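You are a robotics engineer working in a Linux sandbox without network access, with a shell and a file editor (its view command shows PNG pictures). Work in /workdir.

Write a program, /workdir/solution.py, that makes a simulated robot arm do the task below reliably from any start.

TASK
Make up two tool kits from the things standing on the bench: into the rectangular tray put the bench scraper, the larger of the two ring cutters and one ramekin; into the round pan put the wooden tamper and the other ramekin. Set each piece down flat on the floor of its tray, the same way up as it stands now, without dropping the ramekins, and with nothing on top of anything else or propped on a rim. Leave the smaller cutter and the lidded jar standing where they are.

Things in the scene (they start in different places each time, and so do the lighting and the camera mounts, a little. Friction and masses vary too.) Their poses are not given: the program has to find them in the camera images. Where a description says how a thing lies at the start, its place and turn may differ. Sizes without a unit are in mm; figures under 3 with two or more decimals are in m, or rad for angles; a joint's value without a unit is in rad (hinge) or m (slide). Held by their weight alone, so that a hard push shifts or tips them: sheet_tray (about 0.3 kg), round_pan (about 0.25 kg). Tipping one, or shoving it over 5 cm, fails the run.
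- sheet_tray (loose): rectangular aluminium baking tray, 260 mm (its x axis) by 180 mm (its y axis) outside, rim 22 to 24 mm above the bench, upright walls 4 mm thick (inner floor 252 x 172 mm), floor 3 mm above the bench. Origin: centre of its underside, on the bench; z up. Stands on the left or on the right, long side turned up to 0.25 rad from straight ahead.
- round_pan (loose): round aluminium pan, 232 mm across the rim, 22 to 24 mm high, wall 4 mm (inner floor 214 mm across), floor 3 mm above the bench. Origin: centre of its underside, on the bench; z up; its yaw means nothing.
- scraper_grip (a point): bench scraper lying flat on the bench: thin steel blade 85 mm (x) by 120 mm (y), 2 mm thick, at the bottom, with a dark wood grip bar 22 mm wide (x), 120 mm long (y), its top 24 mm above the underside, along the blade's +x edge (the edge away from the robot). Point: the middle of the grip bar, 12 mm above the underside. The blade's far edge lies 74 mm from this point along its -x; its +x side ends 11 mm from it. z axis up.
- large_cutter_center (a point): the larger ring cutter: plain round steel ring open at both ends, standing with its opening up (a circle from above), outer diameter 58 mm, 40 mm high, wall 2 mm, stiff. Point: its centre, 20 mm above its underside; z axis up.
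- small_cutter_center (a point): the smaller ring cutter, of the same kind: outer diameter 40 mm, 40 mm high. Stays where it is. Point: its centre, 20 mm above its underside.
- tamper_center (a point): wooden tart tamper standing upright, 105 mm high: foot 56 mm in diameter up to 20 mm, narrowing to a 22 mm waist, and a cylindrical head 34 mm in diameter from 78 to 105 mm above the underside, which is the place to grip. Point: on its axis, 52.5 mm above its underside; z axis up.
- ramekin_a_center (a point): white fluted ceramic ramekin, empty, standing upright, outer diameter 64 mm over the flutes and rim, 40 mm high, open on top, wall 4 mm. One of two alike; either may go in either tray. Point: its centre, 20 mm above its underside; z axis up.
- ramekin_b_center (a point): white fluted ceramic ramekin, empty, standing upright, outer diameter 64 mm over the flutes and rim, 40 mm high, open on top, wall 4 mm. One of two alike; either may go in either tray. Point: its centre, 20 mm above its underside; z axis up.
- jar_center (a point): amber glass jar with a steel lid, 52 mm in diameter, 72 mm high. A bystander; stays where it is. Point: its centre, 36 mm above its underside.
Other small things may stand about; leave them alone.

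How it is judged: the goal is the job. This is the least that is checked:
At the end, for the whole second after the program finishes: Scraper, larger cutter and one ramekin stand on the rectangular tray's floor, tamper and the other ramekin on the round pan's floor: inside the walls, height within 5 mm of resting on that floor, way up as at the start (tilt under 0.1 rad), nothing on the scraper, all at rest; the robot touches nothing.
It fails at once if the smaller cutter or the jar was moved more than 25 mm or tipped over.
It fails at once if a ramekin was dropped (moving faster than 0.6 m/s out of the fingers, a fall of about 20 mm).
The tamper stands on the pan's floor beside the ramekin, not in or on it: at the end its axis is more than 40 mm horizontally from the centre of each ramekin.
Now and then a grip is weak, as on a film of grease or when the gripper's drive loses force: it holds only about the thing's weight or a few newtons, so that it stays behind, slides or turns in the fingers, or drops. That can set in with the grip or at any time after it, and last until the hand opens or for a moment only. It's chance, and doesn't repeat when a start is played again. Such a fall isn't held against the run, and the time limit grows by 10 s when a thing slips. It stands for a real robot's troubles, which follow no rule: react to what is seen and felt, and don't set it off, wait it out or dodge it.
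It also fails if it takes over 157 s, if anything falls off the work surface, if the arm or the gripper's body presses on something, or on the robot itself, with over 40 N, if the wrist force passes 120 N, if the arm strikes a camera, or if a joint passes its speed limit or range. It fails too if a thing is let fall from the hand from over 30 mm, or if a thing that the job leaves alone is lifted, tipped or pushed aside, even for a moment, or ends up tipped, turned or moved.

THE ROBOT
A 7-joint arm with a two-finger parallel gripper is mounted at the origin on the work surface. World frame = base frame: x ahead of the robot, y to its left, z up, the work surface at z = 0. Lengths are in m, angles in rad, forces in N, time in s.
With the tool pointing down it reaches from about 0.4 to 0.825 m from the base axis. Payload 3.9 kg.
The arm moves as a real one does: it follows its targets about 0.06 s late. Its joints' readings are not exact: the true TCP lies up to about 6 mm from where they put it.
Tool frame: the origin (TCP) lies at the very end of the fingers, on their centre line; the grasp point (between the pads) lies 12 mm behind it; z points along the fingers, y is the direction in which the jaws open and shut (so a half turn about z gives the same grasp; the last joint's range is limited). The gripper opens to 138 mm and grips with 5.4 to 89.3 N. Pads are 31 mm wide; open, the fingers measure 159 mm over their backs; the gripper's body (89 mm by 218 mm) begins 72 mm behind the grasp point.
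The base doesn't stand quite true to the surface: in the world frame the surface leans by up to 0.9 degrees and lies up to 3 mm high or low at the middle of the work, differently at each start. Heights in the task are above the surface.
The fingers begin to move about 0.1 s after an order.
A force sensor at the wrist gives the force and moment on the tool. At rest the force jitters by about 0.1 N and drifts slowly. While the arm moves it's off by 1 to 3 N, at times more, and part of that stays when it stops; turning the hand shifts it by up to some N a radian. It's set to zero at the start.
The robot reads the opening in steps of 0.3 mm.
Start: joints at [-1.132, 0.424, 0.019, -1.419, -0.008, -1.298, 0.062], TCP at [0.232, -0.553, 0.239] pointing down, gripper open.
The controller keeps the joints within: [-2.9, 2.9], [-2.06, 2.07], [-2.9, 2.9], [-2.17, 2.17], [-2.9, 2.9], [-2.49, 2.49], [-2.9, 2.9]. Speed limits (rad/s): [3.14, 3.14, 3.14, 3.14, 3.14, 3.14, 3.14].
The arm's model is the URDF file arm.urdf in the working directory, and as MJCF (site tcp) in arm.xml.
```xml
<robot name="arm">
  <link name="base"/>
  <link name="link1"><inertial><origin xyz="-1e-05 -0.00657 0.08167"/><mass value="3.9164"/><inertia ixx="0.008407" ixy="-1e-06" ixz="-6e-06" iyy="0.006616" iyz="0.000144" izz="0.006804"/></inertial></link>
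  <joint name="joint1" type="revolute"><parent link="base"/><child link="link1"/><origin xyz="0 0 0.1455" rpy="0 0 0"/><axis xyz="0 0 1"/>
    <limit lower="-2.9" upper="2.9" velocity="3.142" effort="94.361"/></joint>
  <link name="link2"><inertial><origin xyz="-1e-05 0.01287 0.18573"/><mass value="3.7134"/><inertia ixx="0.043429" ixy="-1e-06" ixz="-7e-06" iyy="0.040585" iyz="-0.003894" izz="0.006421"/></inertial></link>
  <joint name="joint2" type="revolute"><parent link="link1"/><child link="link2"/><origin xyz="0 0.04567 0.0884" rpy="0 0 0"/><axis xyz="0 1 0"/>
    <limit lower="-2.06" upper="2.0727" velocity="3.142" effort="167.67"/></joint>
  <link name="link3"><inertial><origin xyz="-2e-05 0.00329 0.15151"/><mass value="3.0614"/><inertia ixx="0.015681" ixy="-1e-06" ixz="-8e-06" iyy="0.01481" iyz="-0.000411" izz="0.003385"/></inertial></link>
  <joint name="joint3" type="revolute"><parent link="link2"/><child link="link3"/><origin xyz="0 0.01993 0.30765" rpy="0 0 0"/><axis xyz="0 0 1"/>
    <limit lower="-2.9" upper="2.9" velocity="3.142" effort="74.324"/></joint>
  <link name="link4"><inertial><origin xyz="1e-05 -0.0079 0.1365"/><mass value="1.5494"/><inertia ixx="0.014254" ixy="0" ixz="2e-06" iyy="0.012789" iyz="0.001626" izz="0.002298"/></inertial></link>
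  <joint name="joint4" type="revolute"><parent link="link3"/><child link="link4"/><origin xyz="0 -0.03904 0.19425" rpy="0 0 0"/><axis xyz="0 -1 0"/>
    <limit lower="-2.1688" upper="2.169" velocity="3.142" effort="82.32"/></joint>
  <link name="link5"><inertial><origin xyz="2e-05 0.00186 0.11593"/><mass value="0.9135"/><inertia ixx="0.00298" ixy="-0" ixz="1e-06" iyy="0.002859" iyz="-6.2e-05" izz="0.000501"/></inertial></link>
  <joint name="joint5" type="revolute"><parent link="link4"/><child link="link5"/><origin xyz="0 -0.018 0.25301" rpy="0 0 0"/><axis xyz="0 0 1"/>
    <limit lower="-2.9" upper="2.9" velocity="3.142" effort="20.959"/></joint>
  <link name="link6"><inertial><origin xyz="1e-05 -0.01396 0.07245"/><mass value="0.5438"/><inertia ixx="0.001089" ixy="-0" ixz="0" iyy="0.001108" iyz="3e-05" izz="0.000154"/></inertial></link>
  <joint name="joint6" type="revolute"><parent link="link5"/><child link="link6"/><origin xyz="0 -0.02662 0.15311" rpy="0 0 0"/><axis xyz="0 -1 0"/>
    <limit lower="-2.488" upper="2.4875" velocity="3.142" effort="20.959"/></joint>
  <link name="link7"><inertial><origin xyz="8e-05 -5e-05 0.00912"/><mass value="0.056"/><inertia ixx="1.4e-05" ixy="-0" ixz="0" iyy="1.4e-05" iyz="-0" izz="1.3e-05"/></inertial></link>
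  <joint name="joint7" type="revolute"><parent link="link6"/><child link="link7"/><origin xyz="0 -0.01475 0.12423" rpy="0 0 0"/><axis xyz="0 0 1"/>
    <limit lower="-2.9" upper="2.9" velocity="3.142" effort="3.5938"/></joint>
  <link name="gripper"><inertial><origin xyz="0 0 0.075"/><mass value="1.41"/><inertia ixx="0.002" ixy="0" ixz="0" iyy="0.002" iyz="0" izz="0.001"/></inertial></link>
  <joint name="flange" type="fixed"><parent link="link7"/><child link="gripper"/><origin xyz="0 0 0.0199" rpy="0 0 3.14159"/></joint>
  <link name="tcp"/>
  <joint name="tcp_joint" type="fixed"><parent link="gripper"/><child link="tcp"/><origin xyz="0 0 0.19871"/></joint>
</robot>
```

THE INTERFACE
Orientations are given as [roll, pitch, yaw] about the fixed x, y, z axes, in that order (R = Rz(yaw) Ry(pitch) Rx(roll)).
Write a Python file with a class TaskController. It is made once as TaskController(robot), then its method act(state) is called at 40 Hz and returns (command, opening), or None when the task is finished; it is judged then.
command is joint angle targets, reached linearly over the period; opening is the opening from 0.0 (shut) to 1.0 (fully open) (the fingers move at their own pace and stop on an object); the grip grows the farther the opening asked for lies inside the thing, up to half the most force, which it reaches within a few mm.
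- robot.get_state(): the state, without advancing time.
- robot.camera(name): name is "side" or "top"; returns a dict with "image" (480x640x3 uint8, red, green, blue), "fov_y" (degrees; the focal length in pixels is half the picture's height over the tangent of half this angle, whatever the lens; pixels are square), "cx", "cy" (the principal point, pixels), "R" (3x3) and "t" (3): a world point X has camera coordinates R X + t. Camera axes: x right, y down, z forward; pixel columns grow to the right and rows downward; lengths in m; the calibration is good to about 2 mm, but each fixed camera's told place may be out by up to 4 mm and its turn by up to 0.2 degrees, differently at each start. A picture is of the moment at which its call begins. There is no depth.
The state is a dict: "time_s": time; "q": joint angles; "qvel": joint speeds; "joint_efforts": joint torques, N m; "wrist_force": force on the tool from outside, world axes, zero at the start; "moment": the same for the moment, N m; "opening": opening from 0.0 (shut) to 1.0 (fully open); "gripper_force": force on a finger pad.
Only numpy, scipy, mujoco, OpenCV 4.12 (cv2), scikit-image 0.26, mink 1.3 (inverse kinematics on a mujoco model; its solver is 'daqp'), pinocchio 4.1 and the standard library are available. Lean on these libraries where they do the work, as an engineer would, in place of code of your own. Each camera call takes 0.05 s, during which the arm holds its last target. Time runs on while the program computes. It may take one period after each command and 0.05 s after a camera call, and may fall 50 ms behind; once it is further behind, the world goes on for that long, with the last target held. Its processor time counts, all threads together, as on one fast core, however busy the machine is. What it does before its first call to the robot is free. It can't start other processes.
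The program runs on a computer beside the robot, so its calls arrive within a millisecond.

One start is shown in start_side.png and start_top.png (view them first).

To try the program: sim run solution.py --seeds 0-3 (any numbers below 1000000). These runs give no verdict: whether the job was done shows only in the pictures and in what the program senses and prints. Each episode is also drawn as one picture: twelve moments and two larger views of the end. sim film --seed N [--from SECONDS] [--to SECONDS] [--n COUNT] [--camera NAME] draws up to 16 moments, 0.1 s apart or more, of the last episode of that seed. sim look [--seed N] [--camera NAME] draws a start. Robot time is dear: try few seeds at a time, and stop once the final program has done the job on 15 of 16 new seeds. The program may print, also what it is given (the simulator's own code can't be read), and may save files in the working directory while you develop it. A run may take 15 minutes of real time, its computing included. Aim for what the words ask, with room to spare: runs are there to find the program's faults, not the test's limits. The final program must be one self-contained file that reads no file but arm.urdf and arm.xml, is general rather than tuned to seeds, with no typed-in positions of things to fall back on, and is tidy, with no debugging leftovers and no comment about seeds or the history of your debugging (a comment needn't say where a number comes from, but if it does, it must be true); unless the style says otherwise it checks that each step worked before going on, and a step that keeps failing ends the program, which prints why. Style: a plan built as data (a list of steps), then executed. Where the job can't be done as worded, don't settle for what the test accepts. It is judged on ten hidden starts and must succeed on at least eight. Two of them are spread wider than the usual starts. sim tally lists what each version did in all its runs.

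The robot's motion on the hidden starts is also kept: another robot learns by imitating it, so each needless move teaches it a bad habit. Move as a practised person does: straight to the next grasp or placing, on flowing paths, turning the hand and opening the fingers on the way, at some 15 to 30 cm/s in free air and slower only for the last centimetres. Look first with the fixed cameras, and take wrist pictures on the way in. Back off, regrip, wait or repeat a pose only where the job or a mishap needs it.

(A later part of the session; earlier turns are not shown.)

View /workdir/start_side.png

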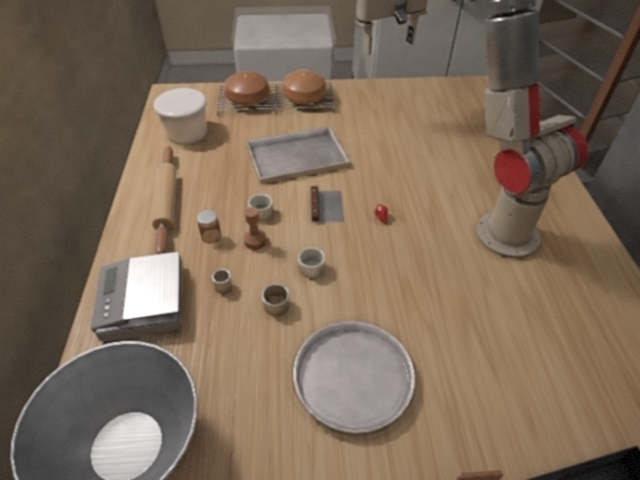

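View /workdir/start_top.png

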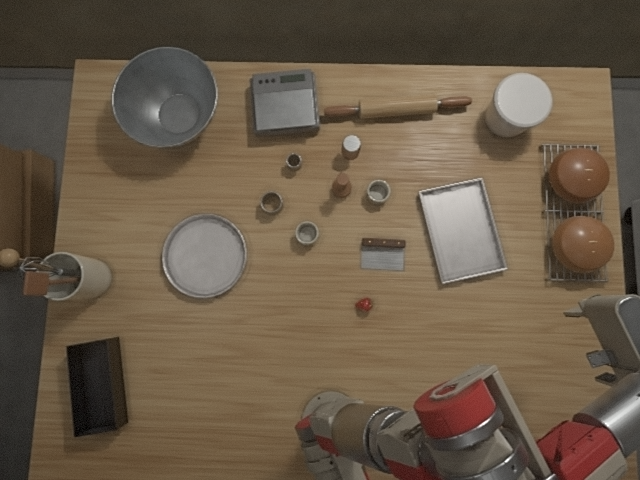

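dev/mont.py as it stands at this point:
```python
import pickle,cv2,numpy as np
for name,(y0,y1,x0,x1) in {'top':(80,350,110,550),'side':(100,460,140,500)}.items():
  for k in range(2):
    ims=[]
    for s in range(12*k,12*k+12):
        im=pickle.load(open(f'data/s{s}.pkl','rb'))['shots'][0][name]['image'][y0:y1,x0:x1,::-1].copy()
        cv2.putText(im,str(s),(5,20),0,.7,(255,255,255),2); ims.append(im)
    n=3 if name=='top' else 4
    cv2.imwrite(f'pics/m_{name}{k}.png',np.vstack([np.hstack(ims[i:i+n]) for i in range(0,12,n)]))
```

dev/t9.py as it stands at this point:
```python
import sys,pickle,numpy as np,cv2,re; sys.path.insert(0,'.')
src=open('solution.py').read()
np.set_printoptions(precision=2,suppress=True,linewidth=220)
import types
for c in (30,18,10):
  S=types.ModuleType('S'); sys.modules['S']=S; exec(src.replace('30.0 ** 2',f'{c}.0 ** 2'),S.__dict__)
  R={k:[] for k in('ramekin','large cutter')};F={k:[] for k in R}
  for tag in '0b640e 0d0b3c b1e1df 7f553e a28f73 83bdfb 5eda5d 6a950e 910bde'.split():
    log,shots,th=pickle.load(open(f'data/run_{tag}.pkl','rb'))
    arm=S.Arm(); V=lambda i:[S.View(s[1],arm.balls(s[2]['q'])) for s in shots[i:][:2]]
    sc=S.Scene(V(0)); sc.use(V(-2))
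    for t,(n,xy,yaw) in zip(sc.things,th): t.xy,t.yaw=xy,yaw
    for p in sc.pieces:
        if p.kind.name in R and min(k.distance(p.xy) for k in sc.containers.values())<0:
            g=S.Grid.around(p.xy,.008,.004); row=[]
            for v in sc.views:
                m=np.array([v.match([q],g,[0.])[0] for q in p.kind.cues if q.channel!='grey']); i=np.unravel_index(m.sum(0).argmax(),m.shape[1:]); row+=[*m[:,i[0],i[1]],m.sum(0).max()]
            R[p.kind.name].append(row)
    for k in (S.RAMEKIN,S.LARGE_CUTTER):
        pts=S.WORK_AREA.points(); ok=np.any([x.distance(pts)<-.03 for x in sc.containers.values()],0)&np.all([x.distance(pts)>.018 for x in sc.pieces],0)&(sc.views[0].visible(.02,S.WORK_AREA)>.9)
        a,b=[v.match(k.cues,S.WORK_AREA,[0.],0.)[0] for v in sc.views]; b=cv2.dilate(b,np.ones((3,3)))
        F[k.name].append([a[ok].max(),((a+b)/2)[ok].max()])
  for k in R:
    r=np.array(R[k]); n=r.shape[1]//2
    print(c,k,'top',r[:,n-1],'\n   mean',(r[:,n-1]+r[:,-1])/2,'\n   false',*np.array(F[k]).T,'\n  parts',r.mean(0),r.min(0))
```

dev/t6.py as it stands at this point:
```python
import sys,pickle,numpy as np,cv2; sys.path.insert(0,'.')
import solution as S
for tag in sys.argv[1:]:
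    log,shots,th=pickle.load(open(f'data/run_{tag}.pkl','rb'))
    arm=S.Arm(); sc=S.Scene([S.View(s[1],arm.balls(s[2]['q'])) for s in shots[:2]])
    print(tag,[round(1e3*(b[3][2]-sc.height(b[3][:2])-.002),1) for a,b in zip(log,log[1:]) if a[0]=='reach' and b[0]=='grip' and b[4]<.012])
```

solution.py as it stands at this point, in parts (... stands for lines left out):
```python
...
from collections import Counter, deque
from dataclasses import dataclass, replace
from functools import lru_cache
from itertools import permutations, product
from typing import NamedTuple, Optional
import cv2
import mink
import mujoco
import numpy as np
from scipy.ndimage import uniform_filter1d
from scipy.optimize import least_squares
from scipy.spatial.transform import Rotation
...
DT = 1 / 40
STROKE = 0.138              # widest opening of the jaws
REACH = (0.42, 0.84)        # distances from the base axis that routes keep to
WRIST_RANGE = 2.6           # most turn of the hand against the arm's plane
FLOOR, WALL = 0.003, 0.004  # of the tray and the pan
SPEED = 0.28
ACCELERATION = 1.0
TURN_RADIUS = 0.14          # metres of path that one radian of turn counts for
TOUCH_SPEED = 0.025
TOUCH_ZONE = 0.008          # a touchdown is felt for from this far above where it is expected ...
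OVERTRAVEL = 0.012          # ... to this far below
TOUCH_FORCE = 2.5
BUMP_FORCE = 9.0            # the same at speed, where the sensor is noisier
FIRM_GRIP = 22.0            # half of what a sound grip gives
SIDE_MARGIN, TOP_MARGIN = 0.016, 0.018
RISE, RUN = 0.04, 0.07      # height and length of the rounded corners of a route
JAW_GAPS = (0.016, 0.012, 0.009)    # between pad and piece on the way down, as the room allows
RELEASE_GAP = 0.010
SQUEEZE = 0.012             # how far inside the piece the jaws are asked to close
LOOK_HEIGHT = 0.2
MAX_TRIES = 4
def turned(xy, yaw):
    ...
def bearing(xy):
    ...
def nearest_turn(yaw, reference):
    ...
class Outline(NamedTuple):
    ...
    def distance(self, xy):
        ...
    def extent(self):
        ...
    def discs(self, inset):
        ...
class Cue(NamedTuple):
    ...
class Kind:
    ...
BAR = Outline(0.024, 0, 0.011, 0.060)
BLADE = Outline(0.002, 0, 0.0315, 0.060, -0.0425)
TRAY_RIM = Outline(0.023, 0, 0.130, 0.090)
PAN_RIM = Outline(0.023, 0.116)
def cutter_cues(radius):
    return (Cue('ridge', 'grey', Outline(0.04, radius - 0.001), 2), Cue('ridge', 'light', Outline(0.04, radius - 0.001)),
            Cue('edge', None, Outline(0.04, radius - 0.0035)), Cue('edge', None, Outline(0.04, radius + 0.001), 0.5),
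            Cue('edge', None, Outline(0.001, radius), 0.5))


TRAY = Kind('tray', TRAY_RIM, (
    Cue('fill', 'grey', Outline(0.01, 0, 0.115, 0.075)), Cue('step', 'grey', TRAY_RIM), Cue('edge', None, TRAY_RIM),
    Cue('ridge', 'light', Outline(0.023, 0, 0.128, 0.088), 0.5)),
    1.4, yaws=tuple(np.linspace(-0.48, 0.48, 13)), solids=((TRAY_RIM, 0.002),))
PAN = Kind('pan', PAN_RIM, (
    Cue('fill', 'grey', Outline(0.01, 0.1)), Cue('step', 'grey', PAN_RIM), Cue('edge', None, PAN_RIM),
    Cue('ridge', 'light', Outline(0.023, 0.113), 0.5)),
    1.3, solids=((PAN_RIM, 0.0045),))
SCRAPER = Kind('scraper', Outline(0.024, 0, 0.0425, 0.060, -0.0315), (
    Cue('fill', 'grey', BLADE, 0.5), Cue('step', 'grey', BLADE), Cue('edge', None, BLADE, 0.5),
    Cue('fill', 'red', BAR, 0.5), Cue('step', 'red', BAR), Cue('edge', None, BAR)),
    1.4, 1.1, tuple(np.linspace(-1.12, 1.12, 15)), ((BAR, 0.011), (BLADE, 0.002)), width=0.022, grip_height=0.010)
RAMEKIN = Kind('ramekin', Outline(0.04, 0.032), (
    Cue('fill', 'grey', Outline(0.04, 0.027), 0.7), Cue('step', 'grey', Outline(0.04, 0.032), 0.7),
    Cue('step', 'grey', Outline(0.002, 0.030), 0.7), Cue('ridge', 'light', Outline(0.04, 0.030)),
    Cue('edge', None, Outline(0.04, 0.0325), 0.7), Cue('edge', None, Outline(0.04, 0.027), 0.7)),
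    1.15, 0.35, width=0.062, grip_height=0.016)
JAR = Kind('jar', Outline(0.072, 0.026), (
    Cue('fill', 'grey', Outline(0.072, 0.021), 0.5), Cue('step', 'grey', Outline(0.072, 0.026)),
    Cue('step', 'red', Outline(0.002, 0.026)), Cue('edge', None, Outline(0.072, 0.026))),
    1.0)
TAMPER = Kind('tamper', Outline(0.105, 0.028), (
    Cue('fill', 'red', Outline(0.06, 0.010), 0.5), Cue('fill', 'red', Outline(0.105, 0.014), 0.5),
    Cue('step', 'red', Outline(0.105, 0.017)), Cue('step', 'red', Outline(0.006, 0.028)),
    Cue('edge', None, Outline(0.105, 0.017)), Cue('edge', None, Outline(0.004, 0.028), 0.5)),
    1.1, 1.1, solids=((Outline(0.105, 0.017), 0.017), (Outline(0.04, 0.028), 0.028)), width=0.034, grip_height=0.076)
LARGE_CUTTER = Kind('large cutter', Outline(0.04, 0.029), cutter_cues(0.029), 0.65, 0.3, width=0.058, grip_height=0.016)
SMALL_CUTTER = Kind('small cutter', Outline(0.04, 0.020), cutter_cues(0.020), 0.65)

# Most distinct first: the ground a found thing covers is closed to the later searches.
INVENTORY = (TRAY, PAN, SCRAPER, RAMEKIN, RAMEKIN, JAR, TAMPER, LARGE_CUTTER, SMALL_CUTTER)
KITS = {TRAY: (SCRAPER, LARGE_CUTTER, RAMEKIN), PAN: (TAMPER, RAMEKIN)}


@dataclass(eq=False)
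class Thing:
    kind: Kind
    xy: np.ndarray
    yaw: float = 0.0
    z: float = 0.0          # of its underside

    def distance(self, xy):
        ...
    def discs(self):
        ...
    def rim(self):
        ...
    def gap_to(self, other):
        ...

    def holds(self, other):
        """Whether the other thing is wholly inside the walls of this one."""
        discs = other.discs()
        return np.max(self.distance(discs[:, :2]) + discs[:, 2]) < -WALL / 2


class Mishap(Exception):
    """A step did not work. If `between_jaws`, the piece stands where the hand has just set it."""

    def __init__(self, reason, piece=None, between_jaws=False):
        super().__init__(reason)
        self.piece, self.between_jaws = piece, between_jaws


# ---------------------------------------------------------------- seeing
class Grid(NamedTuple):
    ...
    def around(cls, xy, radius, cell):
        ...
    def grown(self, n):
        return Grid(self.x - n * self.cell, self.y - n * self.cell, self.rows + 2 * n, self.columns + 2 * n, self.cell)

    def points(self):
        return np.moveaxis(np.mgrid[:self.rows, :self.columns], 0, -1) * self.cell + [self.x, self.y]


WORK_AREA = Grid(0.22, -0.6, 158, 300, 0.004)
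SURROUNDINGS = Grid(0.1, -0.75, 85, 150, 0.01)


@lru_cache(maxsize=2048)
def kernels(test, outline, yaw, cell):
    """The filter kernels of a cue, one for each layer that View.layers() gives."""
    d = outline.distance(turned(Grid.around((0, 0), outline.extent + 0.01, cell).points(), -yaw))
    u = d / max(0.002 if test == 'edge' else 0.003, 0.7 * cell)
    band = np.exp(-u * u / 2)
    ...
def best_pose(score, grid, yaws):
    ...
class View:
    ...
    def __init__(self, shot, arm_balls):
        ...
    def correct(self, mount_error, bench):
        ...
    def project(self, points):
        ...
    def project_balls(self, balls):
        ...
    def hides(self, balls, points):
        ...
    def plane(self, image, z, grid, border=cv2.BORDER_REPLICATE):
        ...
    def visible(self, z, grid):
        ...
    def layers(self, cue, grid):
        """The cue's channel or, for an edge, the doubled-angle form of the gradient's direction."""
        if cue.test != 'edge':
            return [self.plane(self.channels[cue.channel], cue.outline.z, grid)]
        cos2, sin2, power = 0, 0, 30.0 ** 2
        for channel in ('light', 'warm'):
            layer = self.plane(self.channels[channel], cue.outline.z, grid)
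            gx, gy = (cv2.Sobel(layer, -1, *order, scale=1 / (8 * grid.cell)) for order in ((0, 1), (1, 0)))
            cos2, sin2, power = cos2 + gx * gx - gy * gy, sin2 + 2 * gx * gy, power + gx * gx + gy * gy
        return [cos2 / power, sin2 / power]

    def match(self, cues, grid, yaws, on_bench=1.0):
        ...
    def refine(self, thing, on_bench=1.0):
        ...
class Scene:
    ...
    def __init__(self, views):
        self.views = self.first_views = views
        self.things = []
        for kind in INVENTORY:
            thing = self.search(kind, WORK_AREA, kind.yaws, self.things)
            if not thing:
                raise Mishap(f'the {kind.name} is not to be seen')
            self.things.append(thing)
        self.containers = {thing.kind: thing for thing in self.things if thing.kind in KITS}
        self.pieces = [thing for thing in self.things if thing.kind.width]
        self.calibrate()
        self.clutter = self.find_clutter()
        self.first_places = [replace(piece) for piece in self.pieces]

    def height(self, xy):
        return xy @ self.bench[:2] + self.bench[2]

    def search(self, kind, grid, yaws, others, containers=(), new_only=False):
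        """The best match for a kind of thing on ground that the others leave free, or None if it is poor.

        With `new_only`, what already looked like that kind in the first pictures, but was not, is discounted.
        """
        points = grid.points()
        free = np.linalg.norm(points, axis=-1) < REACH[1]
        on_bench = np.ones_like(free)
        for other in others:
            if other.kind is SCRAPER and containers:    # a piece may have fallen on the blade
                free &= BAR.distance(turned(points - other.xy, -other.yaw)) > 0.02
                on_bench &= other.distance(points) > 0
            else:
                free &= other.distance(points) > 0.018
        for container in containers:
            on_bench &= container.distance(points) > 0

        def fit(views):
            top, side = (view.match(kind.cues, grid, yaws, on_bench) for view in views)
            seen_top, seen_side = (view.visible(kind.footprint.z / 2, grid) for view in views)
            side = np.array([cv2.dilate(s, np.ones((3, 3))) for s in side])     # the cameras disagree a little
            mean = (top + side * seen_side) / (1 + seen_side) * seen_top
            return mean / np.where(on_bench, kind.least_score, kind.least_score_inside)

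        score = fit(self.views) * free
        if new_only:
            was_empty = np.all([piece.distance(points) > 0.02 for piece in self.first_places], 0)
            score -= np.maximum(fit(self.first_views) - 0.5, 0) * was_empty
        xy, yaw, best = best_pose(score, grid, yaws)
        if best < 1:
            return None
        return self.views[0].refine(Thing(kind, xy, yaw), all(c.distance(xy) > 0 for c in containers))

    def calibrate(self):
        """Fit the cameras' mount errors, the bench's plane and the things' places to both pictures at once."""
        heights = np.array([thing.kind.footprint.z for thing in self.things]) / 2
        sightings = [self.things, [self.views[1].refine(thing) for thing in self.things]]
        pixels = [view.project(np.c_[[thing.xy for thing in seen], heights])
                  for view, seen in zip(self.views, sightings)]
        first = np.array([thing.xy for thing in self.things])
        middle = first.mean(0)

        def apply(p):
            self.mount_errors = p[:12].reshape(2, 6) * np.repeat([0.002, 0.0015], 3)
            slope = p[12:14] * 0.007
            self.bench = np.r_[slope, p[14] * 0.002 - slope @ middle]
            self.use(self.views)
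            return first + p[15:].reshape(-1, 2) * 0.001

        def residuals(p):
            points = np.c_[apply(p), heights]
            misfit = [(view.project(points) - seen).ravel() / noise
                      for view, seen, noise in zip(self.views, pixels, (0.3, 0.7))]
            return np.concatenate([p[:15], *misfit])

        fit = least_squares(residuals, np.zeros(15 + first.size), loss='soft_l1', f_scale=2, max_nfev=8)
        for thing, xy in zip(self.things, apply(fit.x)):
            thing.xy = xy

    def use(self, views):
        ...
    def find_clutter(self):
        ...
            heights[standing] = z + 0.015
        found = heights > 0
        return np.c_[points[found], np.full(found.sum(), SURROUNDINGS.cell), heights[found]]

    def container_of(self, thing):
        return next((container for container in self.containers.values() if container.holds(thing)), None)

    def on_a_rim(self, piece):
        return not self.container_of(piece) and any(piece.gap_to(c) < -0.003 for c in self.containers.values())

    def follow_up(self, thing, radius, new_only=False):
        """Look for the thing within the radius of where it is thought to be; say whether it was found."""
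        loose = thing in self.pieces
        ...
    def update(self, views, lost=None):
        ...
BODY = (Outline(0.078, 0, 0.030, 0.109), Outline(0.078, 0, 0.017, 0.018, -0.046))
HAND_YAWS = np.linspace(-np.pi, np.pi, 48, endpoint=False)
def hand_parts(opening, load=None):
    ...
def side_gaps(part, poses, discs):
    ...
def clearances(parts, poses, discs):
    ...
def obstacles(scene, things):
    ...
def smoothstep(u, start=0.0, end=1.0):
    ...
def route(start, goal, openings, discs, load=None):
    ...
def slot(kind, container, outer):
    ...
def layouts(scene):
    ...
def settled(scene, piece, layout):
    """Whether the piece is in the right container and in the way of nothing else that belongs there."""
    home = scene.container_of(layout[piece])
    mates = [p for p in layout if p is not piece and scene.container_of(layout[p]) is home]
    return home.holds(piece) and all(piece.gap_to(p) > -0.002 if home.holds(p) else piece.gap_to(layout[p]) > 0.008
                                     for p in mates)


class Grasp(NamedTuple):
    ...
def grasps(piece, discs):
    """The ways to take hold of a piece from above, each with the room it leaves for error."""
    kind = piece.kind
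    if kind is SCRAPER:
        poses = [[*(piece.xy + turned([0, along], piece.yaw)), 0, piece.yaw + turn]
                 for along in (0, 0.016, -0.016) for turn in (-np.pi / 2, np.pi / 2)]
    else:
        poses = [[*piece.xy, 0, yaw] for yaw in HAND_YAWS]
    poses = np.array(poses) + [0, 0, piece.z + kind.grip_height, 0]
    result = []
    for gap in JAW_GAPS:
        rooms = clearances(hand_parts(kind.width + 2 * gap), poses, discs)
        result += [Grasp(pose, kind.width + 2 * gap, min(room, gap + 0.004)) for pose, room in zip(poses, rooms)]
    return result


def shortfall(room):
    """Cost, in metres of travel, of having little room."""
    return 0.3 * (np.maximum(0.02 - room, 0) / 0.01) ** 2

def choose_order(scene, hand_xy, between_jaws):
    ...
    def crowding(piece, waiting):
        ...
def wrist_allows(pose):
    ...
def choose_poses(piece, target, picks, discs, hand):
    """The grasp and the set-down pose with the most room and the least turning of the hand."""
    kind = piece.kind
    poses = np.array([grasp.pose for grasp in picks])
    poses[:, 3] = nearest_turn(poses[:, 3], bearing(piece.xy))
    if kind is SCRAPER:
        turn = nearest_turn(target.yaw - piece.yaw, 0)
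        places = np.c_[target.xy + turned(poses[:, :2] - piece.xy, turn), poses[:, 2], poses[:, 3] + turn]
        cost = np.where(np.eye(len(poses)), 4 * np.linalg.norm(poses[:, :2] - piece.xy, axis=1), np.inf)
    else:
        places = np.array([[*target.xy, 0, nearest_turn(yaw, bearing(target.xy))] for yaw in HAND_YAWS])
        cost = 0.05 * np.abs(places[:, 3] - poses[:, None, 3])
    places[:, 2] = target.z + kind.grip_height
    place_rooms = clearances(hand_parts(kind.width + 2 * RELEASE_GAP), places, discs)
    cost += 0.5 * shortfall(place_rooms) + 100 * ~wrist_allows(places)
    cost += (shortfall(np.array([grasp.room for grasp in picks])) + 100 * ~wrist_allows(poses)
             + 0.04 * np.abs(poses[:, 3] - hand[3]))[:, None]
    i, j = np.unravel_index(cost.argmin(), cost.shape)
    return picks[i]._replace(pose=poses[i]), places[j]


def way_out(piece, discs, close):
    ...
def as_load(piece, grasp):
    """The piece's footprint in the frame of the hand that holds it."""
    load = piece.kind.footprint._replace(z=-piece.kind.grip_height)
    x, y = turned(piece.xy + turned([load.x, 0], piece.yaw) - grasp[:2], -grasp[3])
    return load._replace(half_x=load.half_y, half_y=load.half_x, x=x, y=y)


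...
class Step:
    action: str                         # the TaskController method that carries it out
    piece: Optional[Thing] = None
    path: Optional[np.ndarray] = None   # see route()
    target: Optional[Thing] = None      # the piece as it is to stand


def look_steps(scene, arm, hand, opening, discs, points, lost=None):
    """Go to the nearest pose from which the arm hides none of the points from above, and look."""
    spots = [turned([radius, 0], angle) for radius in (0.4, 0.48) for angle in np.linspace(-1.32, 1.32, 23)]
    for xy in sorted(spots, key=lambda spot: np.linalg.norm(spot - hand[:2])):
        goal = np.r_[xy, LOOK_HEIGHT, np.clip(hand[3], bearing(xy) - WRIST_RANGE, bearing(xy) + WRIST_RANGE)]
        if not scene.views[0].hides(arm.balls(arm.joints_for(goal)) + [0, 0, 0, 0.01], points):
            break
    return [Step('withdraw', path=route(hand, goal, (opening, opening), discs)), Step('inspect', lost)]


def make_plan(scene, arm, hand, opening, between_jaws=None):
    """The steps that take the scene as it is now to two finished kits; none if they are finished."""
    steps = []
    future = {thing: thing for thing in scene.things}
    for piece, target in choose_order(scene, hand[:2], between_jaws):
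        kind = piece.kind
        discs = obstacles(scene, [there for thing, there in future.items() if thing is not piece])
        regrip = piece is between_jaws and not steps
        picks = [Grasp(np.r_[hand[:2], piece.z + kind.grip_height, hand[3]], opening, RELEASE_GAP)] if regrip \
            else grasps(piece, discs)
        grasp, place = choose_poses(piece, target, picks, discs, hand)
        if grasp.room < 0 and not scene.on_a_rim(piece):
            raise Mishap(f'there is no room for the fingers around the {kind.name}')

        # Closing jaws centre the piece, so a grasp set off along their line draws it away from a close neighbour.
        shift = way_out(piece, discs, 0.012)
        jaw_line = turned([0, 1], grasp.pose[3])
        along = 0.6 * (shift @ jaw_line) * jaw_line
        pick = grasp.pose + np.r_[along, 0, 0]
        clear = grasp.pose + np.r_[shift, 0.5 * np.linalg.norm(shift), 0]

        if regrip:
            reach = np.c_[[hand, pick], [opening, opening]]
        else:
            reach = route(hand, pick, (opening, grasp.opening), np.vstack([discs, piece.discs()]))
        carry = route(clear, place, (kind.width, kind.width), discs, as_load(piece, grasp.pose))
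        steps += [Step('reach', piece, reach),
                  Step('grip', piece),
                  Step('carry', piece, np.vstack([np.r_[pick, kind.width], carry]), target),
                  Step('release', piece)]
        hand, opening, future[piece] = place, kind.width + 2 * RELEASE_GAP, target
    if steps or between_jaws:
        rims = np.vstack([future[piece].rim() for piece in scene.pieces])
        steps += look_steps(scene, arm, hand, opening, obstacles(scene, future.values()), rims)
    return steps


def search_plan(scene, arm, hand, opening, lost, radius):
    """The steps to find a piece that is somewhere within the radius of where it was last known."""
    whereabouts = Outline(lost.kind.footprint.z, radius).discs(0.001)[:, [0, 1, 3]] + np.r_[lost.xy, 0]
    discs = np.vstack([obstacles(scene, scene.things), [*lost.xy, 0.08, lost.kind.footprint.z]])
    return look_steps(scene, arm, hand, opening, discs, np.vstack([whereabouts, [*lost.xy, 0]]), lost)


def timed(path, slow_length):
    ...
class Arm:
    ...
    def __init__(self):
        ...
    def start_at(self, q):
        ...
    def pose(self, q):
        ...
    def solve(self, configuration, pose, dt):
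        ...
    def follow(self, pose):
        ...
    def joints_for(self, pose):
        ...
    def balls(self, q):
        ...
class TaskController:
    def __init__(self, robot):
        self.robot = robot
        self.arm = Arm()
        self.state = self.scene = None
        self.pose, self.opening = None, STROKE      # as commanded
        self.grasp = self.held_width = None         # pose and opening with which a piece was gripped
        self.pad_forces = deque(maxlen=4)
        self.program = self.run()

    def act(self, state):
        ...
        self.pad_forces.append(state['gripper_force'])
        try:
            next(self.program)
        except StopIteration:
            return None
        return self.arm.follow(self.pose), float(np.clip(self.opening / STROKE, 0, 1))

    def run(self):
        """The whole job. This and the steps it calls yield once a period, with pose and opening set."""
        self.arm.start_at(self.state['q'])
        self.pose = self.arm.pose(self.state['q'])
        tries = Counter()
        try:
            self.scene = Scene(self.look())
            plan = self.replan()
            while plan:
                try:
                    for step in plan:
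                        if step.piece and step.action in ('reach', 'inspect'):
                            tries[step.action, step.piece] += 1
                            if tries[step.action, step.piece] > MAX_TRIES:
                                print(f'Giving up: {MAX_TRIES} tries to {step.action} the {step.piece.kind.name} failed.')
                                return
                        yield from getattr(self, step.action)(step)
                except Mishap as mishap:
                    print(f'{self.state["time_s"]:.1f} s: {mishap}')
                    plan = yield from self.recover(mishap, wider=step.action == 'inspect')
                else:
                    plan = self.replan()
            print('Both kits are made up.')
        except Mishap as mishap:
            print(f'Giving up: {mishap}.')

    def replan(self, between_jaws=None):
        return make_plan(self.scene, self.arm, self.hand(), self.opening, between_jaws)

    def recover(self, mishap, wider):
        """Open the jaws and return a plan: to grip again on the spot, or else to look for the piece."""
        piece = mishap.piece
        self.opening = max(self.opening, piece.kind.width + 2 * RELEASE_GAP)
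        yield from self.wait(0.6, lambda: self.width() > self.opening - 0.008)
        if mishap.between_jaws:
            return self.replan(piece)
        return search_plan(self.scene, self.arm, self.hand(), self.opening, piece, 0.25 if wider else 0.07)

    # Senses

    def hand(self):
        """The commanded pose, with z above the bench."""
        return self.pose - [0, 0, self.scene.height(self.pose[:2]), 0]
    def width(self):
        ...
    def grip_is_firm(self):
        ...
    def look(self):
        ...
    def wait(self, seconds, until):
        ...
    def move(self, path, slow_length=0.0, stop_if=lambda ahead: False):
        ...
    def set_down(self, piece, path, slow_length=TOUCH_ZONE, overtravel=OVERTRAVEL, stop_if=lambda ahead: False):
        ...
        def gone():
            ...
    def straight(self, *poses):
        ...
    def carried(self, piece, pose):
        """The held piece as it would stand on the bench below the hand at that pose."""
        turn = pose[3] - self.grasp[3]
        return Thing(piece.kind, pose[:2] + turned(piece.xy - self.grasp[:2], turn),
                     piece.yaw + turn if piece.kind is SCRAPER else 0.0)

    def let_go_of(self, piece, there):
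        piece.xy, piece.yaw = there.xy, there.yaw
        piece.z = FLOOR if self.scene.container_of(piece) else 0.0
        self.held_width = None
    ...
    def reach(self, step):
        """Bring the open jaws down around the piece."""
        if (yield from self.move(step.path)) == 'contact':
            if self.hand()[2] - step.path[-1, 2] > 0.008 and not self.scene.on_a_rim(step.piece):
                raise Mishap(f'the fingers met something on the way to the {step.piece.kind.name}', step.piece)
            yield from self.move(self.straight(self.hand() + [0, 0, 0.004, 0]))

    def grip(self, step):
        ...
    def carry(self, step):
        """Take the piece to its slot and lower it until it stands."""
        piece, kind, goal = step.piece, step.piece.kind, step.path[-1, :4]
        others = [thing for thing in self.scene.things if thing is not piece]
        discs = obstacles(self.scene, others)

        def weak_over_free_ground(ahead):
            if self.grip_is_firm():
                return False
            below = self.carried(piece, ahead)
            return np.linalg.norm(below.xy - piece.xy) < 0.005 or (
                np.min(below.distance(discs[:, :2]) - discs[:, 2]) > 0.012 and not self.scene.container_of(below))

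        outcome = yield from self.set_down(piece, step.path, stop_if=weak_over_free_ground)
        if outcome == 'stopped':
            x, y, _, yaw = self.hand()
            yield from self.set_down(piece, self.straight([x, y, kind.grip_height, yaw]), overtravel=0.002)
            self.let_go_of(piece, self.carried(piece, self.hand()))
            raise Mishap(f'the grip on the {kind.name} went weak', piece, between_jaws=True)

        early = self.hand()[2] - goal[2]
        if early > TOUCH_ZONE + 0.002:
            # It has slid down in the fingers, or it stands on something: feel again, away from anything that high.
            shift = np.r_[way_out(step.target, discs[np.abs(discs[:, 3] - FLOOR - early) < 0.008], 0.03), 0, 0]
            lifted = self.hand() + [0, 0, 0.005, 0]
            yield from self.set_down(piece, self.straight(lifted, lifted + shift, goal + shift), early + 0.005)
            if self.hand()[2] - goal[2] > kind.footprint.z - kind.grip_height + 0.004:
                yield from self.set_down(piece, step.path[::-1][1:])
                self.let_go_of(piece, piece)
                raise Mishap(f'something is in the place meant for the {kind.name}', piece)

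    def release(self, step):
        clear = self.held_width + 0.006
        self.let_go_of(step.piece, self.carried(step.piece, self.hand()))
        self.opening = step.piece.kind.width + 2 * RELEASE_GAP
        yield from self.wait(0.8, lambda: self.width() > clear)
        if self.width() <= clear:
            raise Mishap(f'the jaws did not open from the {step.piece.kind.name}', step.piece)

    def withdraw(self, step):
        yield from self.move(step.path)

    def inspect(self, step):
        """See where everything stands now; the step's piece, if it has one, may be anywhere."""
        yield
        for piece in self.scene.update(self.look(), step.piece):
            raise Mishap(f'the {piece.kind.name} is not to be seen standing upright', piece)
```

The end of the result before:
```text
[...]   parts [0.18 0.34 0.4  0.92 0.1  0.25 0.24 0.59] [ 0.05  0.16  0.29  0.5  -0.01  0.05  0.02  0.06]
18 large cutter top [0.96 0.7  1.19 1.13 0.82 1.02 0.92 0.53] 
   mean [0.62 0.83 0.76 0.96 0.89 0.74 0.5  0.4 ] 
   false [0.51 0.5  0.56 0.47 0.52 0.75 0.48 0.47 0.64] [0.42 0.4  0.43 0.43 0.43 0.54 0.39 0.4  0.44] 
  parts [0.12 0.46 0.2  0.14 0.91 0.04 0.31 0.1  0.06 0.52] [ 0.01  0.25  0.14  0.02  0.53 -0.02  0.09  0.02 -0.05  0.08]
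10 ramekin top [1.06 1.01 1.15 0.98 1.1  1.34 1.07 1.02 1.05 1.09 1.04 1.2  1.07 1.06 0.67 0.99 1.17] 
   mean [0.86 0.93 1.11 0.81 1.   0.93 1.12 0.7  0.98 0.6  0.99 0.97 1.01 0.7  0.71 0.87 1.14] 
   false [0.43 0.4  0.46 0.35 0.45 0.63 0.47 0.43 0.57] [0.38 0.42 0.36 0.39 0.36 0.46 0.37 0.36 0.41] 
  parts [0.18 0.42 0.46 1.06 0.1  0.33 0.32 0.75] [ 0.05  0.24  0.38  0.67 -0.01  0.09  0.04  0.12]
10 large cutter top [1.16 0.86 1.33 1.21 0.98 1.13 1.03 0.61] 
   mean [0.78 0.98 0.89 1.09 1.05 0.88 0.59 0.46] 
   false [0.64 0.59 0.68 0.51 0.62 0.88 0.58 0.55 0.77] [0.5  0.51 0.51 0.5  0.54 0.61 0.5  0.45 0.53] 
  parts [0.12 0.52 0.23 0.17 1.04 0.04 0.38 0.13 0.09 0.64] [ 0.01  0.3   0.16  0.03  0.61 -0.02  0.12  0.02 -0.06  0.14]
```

```bash
cd /workdir; python - <<'E'
exec(open('dev/ed.py').read())
rep("cos2, sin2, power = 0, 0, 30.0 ** 2","cos2, sin2, power = 0, 0, FAINT_EDGE ** 2")
rep("SURROUNDINGS = Grid(0.1, -0.75, 85, 150, 0.01)\n","SURROUNDINGS = Grid(0.1, -0.75, 85, 150, 0.01)\nFAINT_EDGE = 15.0           # change of log brightness per metre at which an edge counts half\n")
rep("    z: float = 0.0          # of its underside\n","    z: float = 0.0          # of its underside\n    astray: bool = False    # dropped or knocked: it may stand tilted, so it is to be set down anew\n")
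rep("discs[:, 2]) < -WALL / 2","discs[:, 2]) < 0")
between("    def search(self","    def calibrate",'''    def fit(self, views, kind, grid, yaws, others=(), containers=()):
        """Map (yaw, row, column) of how well a kind fits on the ground the others leave free; 1 is a fair match."""
        points = grid.points()
        free = np.linalg.norm(points, axis=-1) < REACH[1]
        on_bench = np.ones_like(free)
        for other in others:
            if other.kind is SCRAPER and containers:    # a piece may have fallen on the blade
                free &= BAR.distance(turned(points - other.xy, -other.yaw)) > 0.02
                on_bench &= other.distance(points) > 0
            else:
                free &= other.distance(points) > 0.018
        for container in containers:
            on_bench &= container.distance(points) > 0

        top, side = (view.match(kind.cues, grid, yaws, on_bench) for view in views)
        seen_top, seen_side = (view.visible(kind.footprint.z / 2, grid) for view in views)
        seen_side *= on_bench                                               # from the side the trays glare
        side = np.array([cv2.dilate(s, np.ones((3, 3))) for s in side])     # the cameras disagree a little
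        mean = (top + side * seen_side) / (1 + seen_side) * seen_top * free
        return mean / np.where(on_bench, kind.least_score, kind.least_score_inside)

''')
rep("""            thing = self.search(kind, WORK_AREA, kind.yaws, self.things)
            if not thing:
                raise Mishap(f'the {kind.name} is not to be seen')
            self.things.append(thing)
""","""            xy, yaw, score = best_pose(self.fit(views, kind, WORK_AREA, kind.yaws, self.things), WORK_AREA, kind.yaws)
            if score < 0.8:
                raise Mishap(f'the {kind.name} is not to be seen')
            self.things.append(views[0].refine(Thing(kind, xy, yaw)))
""")
between("    def on_a_rim","# ------",'''    def maybe_propped(self, piece):
        return piece.astray and any(piece.gap_to(container) < 0.015 if container.holds(piece) else
                                    piece.gap_to(container) < 0.005 for container in self.containers.values())

    def follow_up(self, thing):
        """Look for the thing where it should be or, if it is astray, around there; say whether it was found."""
        is_piece = thing in self.pieces
        others = [other for other in self.things if is_piece and other is not thing and other.kind not in KITS]
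        containers = list(self.containers.values()) if is_piece else []
        yaws = [thing.yaw + yaw for yaw in thing.kind.yaws]
        grid = Grid.around(thing.xy, STRAY_RADIUS if thing.astray else 0.024, WORK_AREA.cell)
        score = self.fit(self.views, thing.kind, grid, yaws, others, containers)
        if thing.astray:
            # Prefer what is near, and discount ground that looked like the piece before any piece came there.
            points = grid.points()
            was_empty = np.all([piece.distance(points) > 0.02 for piece in self.first_places], 0)
            before = self.fit(self.first_views, thing.kind, grid, yaws, others, containers)
            score -= np.maximum(before - 0.5, 0) * was_empty
            score -= 4 * np.maximum(np.linalg.norm(points - thing.xy, axis=-1) - 0.04, 0)
        xy, yaw, best = best_pose(score, grid, yaws)
        if best < (0.6 if thing.astray else 1):
            return False
        found = self.views[0].refine(Thing(thing.kind, xy, yaw), all(c.distance(xy) > 0 for c in containers))
        thing.xy, thing.yaw = found.xy, found.yaw
        thing.z = FLOOR if is_piece and self.container_of(thing) else 0.0
        return True

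    def update(self, views):
        """Take in new pictures; return the pieces that were not found. What the arm hides is taken to stay."""
        self.use(views)
        for thing in self.things:
            if not thing.astray and not views[0].hides(views[0].arm_balls, thing.rim()):
                thing.astray = not self.follow_up(thing) and thing in self.pieces
        return [piece for piece in self.pieces if piece.astray and not self.follow_up(piece)]


''')
rep("FAINT_EDGE = 15.0 ","STRAY_RADIUS = 0.14         # how far off a dropped piece is looked for\nFAINT_EDGE = 15.0 ")
rep("""    home = scene.container_of(layout[piece])
""","""    home = scene.container_of(layout[piece])
    if piece.astray or not home.holds(piece):
        return False
""")
rep("""    return home.holds(piece) and all(piece.gap_to(p) > -0.002 if home.holds(p) else piece.gap_to(layout[p]) > 0.008
                                     for p in mates)""","""    return all(piece.gap_to(p) > -0.003 if home.holds(p) and not p.astray else piece.gap_to(layout[p]) > 0.004
               for p in mates)""")
rep("""    poses = np.array(poses) + [0, 0, piece.z + kind.grip_height, 0]
    result = []
    for gap in JAW_GAPS:
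        rooms = clearances(hand_parts(kind.width + 2 * gap), poses, discs)
        result += [Grasp(pose, kind.width + 2 * gap, min(room, gap + 0.004)) for pose, room in zip(poses, rooms)]
""","""    result = []
    for gap in JAW_GAPS:
        low = np.array(poses) + [0, 0, piece.z + kind.grip_height, 0]
        rooms = clearances(hand_parts(kind.width + 2 * gap), low, discs)
        result += [Grasp(pose, kind.width + 2 * gap, min(room, gap + 0.004)) for pose, room in zip(low, rooms)]
    if piece.astray and kind in (RAMEKIN, LARGE_CUTTER):    # it may stand so near a wall that the fingers must stay above
        high = np.array(poses) + [0, 0, TRAY_RIM.z + 0.005, 0]
        opening = kind.width + 2 * JAW_GAPS[1]
        rooms = clearances(hand_parts(opening), high, discs)
        result += [Grasp(pose, opening, min(room, 0.005)) for pose, room in zip(high, rooms)]
""")
rep("places[:, 2] = target.z + kind.grip_height","places[:, 2] = target.z + kind.grip_height")
rep("    return picks[i]._replace(pose=poses[i]), places[j]","    return picks[i]._replace(pose=poses[i]), places[j] + [0, 0, poses[i, 2] - piece.z - kind.grip_height, 0]")
rep("load = piece.kind.footprint._replace(z=-piece.kind.grip_height)","load = piece.kind.footprint._replace(z=piece.z - grasp[2])")
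rep("not scene.on_a_rim(piece)","not scene.maybe_propped(piece)")
rep("not self.scene.on_a_rim(step.piece)","not self.scene.maybe_propped(step.piece)")
between("def search_plan","def timed",'''def search_plan(scene, arm, hand, opening, lost):
    """The steps to find a piece that has gone astray."""
    around = np.vstack([Outline(0, radius).discs(0.001)[:, [0, 1, 3]] for radius in (0.03, 0.09)]) + np.r_[lost.xy, 0]
    discs = np.vstack([obstacles(scene, scene.things), [*lost.xy, 0.08, lost.kind.footprint.z]])
    return look_steps(scene, arm, hand, opening, discs, around)


''')
rep("def look_steps(scene, arm, hand, opening, discs, points, lost=None):","def look_steps(scene, arm, hand, opening, discs, points):")
rep("Step('inspect', lost)]","Step('inspect')]")
between("    def run(self)","    # Senses",'''    def run(self):
        """The whole job. This and the steps it calls yield once a period, with pose and opening set."""
        self.arm.start_at(self.state['q'])
        self.pose = self.arm.pose(self.state['q'])
        try:
            self.scene = Scene(self.look())
            plan = self.replan()
            while plan:
                try:
                    for step in plan:
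                        yield from getattr(self, step.action)(step)
                    plan = self.replan()
                except Mishap as mishap:
                    print(f'{self.state["time_s"]:.1f} s: {mishap}.')
                    plan = yield from self.recover(mishap)
            print('Both kits are made up.')
        except Impasse as impasse:
            print(f'Giving up: {impasse}.')

    def replan(self, between_jaws=None):
        return make_plan(self.scene, self.arm, self.hand(), self.opening, between_jaws)

    def recover(self, mishap):
        """Open the jaws and return a plan: to grip again on the spot, or else to look for the piece."""
        piece = mishap.piece
        self.opening = max(self.opening, piece.kind.width + 2 * RELEASE_GAP)
        yield from self.wait(0.6, lambda: self.width() > self.opening - 0.008)
        if mishap.between_jaws:
            return self.replan(piece)
        piece.astray = True
        return search_plan(self.scene, self.arm, self.hand(), self.opening, piece)

    def count_try(self, action, piece):
        self.tries[action, piece] += 1
        if self.tries[action, piece] > MAX_TRIES:
            raise Impasse(f'{MAX_TRIES} tries to {action} the {piece.kind.name} have failed')

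''')
rep("        self.pad_forces = deque","        self.tries = Counter()\n        self.pad_forces = deque")
rep('''        """Bring the open jaws down around the piece."""
''','''        """Bring the open jaws down around the piece."""
        self.count_try('place', step.piece)
''')
between("    def inspect(self",None,'''    def inspect(self, step):
        """See where everything stands now."""
        yield
        for piece in self.scene.update(self.look()):
            self.count_try('find', piece)
            raise Mishap(f'the {piece.kind.name} is not to be seen standing upright', piece)
''')
rep("raise Mishap(f'the {kind.name} is not to be seen')","raise Impasse(f'the {kind.name} is not to be seen')")
rep("raise Mishap(f'there is no room","raise Impasse(f'there is no room")
rep("    def __init__(self, reason, piece=None, between_jaws=False):","    def __init__(self, reason, piece, between_jaws=False):")
rep("class Mishap(","class Impasse(Exception):\n    \"\"\"The job cannot be finished.\"\"\"\n\n\nclass Mishap(")
rep("""        piece, kind, goal = step.piece, step.piece.kind, step.path[-1, :4]
""","""        piece, kind, goal = step.piece, step.piece.kind, step.path[-1, :4]
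        hold = self.grasp[2] - piece.z
""")
rep("self.straight([x, y, kind.grip_height, yaw])","self.straight([x, y, hold, yaw])")
rep("""            if self.hand()[2] - goal[2] > kind.footprint.z - kind.grip_height + 0.004:""","""            if self.hand()[2] - FLOOR > kind.footprint.z + 0.004:""")
rep("""            return np.linalg.norm(below.xy - piece.xy) < 0.005 or (
                np.min(below.distance(discs[:, :2]) - discs[:, 2]) > 0.012 and not self.scene.container_of(below))""",
"""            return np.linalg.norm(below.xy - piece.xy) < 0.005 or (
                np.min(below.distance(discs[:, :2]) - discs[:, 2]) > 0.012 and not self.scene.container_of(below))""")
rep("self.straight([x, y, hold, yaw])","self.straight([x, y, lowest, yaw])")
rep("            x, y, _, yaw = self.hand()\n","            x, y, _, yaw = self.hand()\n            lowest = self.grasp[2] - piece.z + self.carried(piece, self.hand()).z\n")
rep("        hold = self.grasp[2] - piece.z\n","")
rep('''        """The held piece as it would stand on the bench below the hand at that pose."""
        turn = pose[3] - self.grasp[3]
        return Thing(piece.kind, pose[:2] + turned(piece.xy - self.grasp[:2], turn),
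                     piece.yaw + turn if piece.kind is SCRAPER else 0.0)

    def let_go_of(self, piece, there):
        piece.xy, piece.yaw = there.xy, there.yaw
        piece.z = FLOOR if self.scene.container_of(piece) else 0.0
''','''        """The held piece as it would stand below the hand at that pose."""
        turn = pose[3] - self.grasp[3]
        below = Thing(piece.kind, pose[:2] + turned(piece.xy - self.grasp[:2], turn),
                      piece.yaw + turn if piece.kind is SCRAPER else 0.0)
        return replace(below, z=FLOOR) if self.scene.container_of(below) else below

    def let_go_of(self, piece, there):
        piece.xy, piece.yaw, piece.z = there.xy, there.yaw, there.z
''')
rep("> 0.012 and not self.scene.container_of(below))","> 0.012 and not below.z)")
rep("        self.opening = step.piece.kind.width + 2 * RELEASE_GAP\n        yield","        step.piece.astray = False\n        self.opening = step.piece.kind.width + 2 * RELEASE_GAP\n        yield")
rep("    1.15, 0.35, width=0.062","    1.3, 0.42, width=0.062")
rep("cutter_cues(0.029), 0.65, 0.3, width","cutter_cues(0.029), 0.85, 0.62, width")
rep("cutter_cues(0.020), 0.65)","cutter_cues(0.020), 0.85)")
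save()
s=open('dev/wrap_tail.py').read()
s=s[:s.index('def _f(')]+'''def _f(self,t):
    xy=t.xy; ok=_fu(self,t)
    if t in self.pieces or not ok or np.linalg.norm(t.xy-xy)>.004: print(f'  seen {t.kind.name} astray={t.astray} score {_last[0]:.2f} off {((t.xy-xy)*1e3).round(1)}')
    return ok
Scene.follow_up=_f
'''
open('dev/wrap_tail.py','w').write(s)
E
cat > dev/t10.py <<'E'
import sys,pickle,numpy as np,cv2; sys.path.insert(0,'.')
import solution as S
np.set_printoptions(precision=2,suppress=True,linewidth=220)
arm=S.Arm(); T=[];F=[]
for s in range(24):
    d=pickle.load(open(f'data/s{s}.pkl','rb')); V=[S.View(d['shots'][0][n],arm.balls(d['state']['q'])) for n in('top','side')]
    sc=S.Scene(V); t=[];f=[]
    for i,th in enumerate(sc.things):
        m=sc.fit(V,th.kind,S.WORK_AREA,th.kind.yaws,sc.things[:i]); t.append(m.max())
        f.append(sc.fit(V,th.kind,S.WORK_AREA,th.kind.yaws,sc.things[:i+1]+([sc.things[4]] if i==3 else [])).max())
    T.append(t);F.append(f)
T,F=np.array(T),np.array(F);print([k.name for k in S.INVENTORY],'\ntrue min',T.min(0),'\nfalse max',F.max(0),'\nratio min',(T/F).min(0))
last=[0]; bp=S.best_pose
def f(score,grid,yaws):
    r=bp(score,grid,yaws)
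    if grid.cell>.003: last[0]=r[2]
    return r
S.best_pose=f
for tag in '0b640e 0d0b3c b1e1df 7f553e a28f73 83bdfb 5eda5d 6a950e 910bde'.split():
    log,shots,th=pickle.load(open(f'data/run_{tag}.pkl','rb'))
    V=lambda i:[S.View(s[1],arm.balls(s[2]['q'])) for s in shots[i:][:2]]
    sc=S.Scene(V(0)); sc.use(V(-2)); out=[]
    for t,(n,xy,yaw) in zip(sc.things,th): t.xy,t.yaw=xy,yaw
    for t in sc.things: sc.follow_up(t); out.append(f'{t.kind.name[:3]} {last[0]:.2f}')
    print(tag,*out)
    if tag=='6a950e':
        c=sc.pieces[-1]; c.xy=[l[3][:2] for l in log if l[0]=='carry'][-1]; c.astray=True; print(c.xy,sc.follow_up(c),last,c.xy,sc.views[0].project(np.r_[c.xy,.04]),sc.maybe_propped(c))
E
python dev/t10.py
```

```text
['tray', 'pan', 'scraper', 'ramekin', 'ramekin', 'jar', 'tamper', 'large cutter', 'small cutter'] 
true min [1.46 1.65 1.65 1.62 1.53 1.63 1.61 1.41 1.75] 
false max [0.93 0.74 1.01 1.29 1.29 0.97 1.53 0.97 1.05] 
ratio min [1.58 2.42 1.8  1.38 1.31 1.81 1.11 1.51 1.74]
0b640e tra 1.44 pan 1.80 scr 1.94 ram 2.29 ram 2.19 jar 1.89 tam 2.45 lar 1.67 sma 2.03
0d0b3c tra 1.65 pan 1.57 scr 1.58 ram 2.52 ram 2.05 jar 1.98 tam 2.71 lar 1.22 sma 1.99
b1e1df tra 1.47 pan 1.72 scr 2.02 ram 2.48 ram 2.98 jar 1.86 tam 2.37 lar 2.00 sma 2.04
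7f553e tra 1.64 pan 1.60 scr 1.95 ram 2.41 ram 2.25 jar 1.73 tam 2.26 lar 1.88 sma 2.11
a28f73 tra 1.49 pan 1.78 scr 1.97 ram 2.32 ram 2.33 jar 1.98 tam 2.38 lar 1.41 sma 0.35
83bdfb tra 1.48 pan 1.76 scr 2.03 ram 2.30 ram 2.67 jar 1.65 tam 2.11 lar 1.72 sma 2.03
5eda5d tra 1.66 pan 1.82 scr 1.93 ram 2.30 ram 2.35 jar 0.75 tam 1.91 lar 1.55 sma -0.00
6a950e tra 1.47 pan 1.71 scr 1.85 ram 1.33 ram 1.73 jar 1.70 tam 2.18 lar 1.14 sma 1.71
[0.49 0.37] False [0.5159433772487025] [0.49 0.37] [189.73 230.98] True
910bde tra 1.52 pan 1.52 scr 1.72 ram 2.03 ram 2.61 jar 1.91 tam 2.09 lar 0.90 sma 2.35
```

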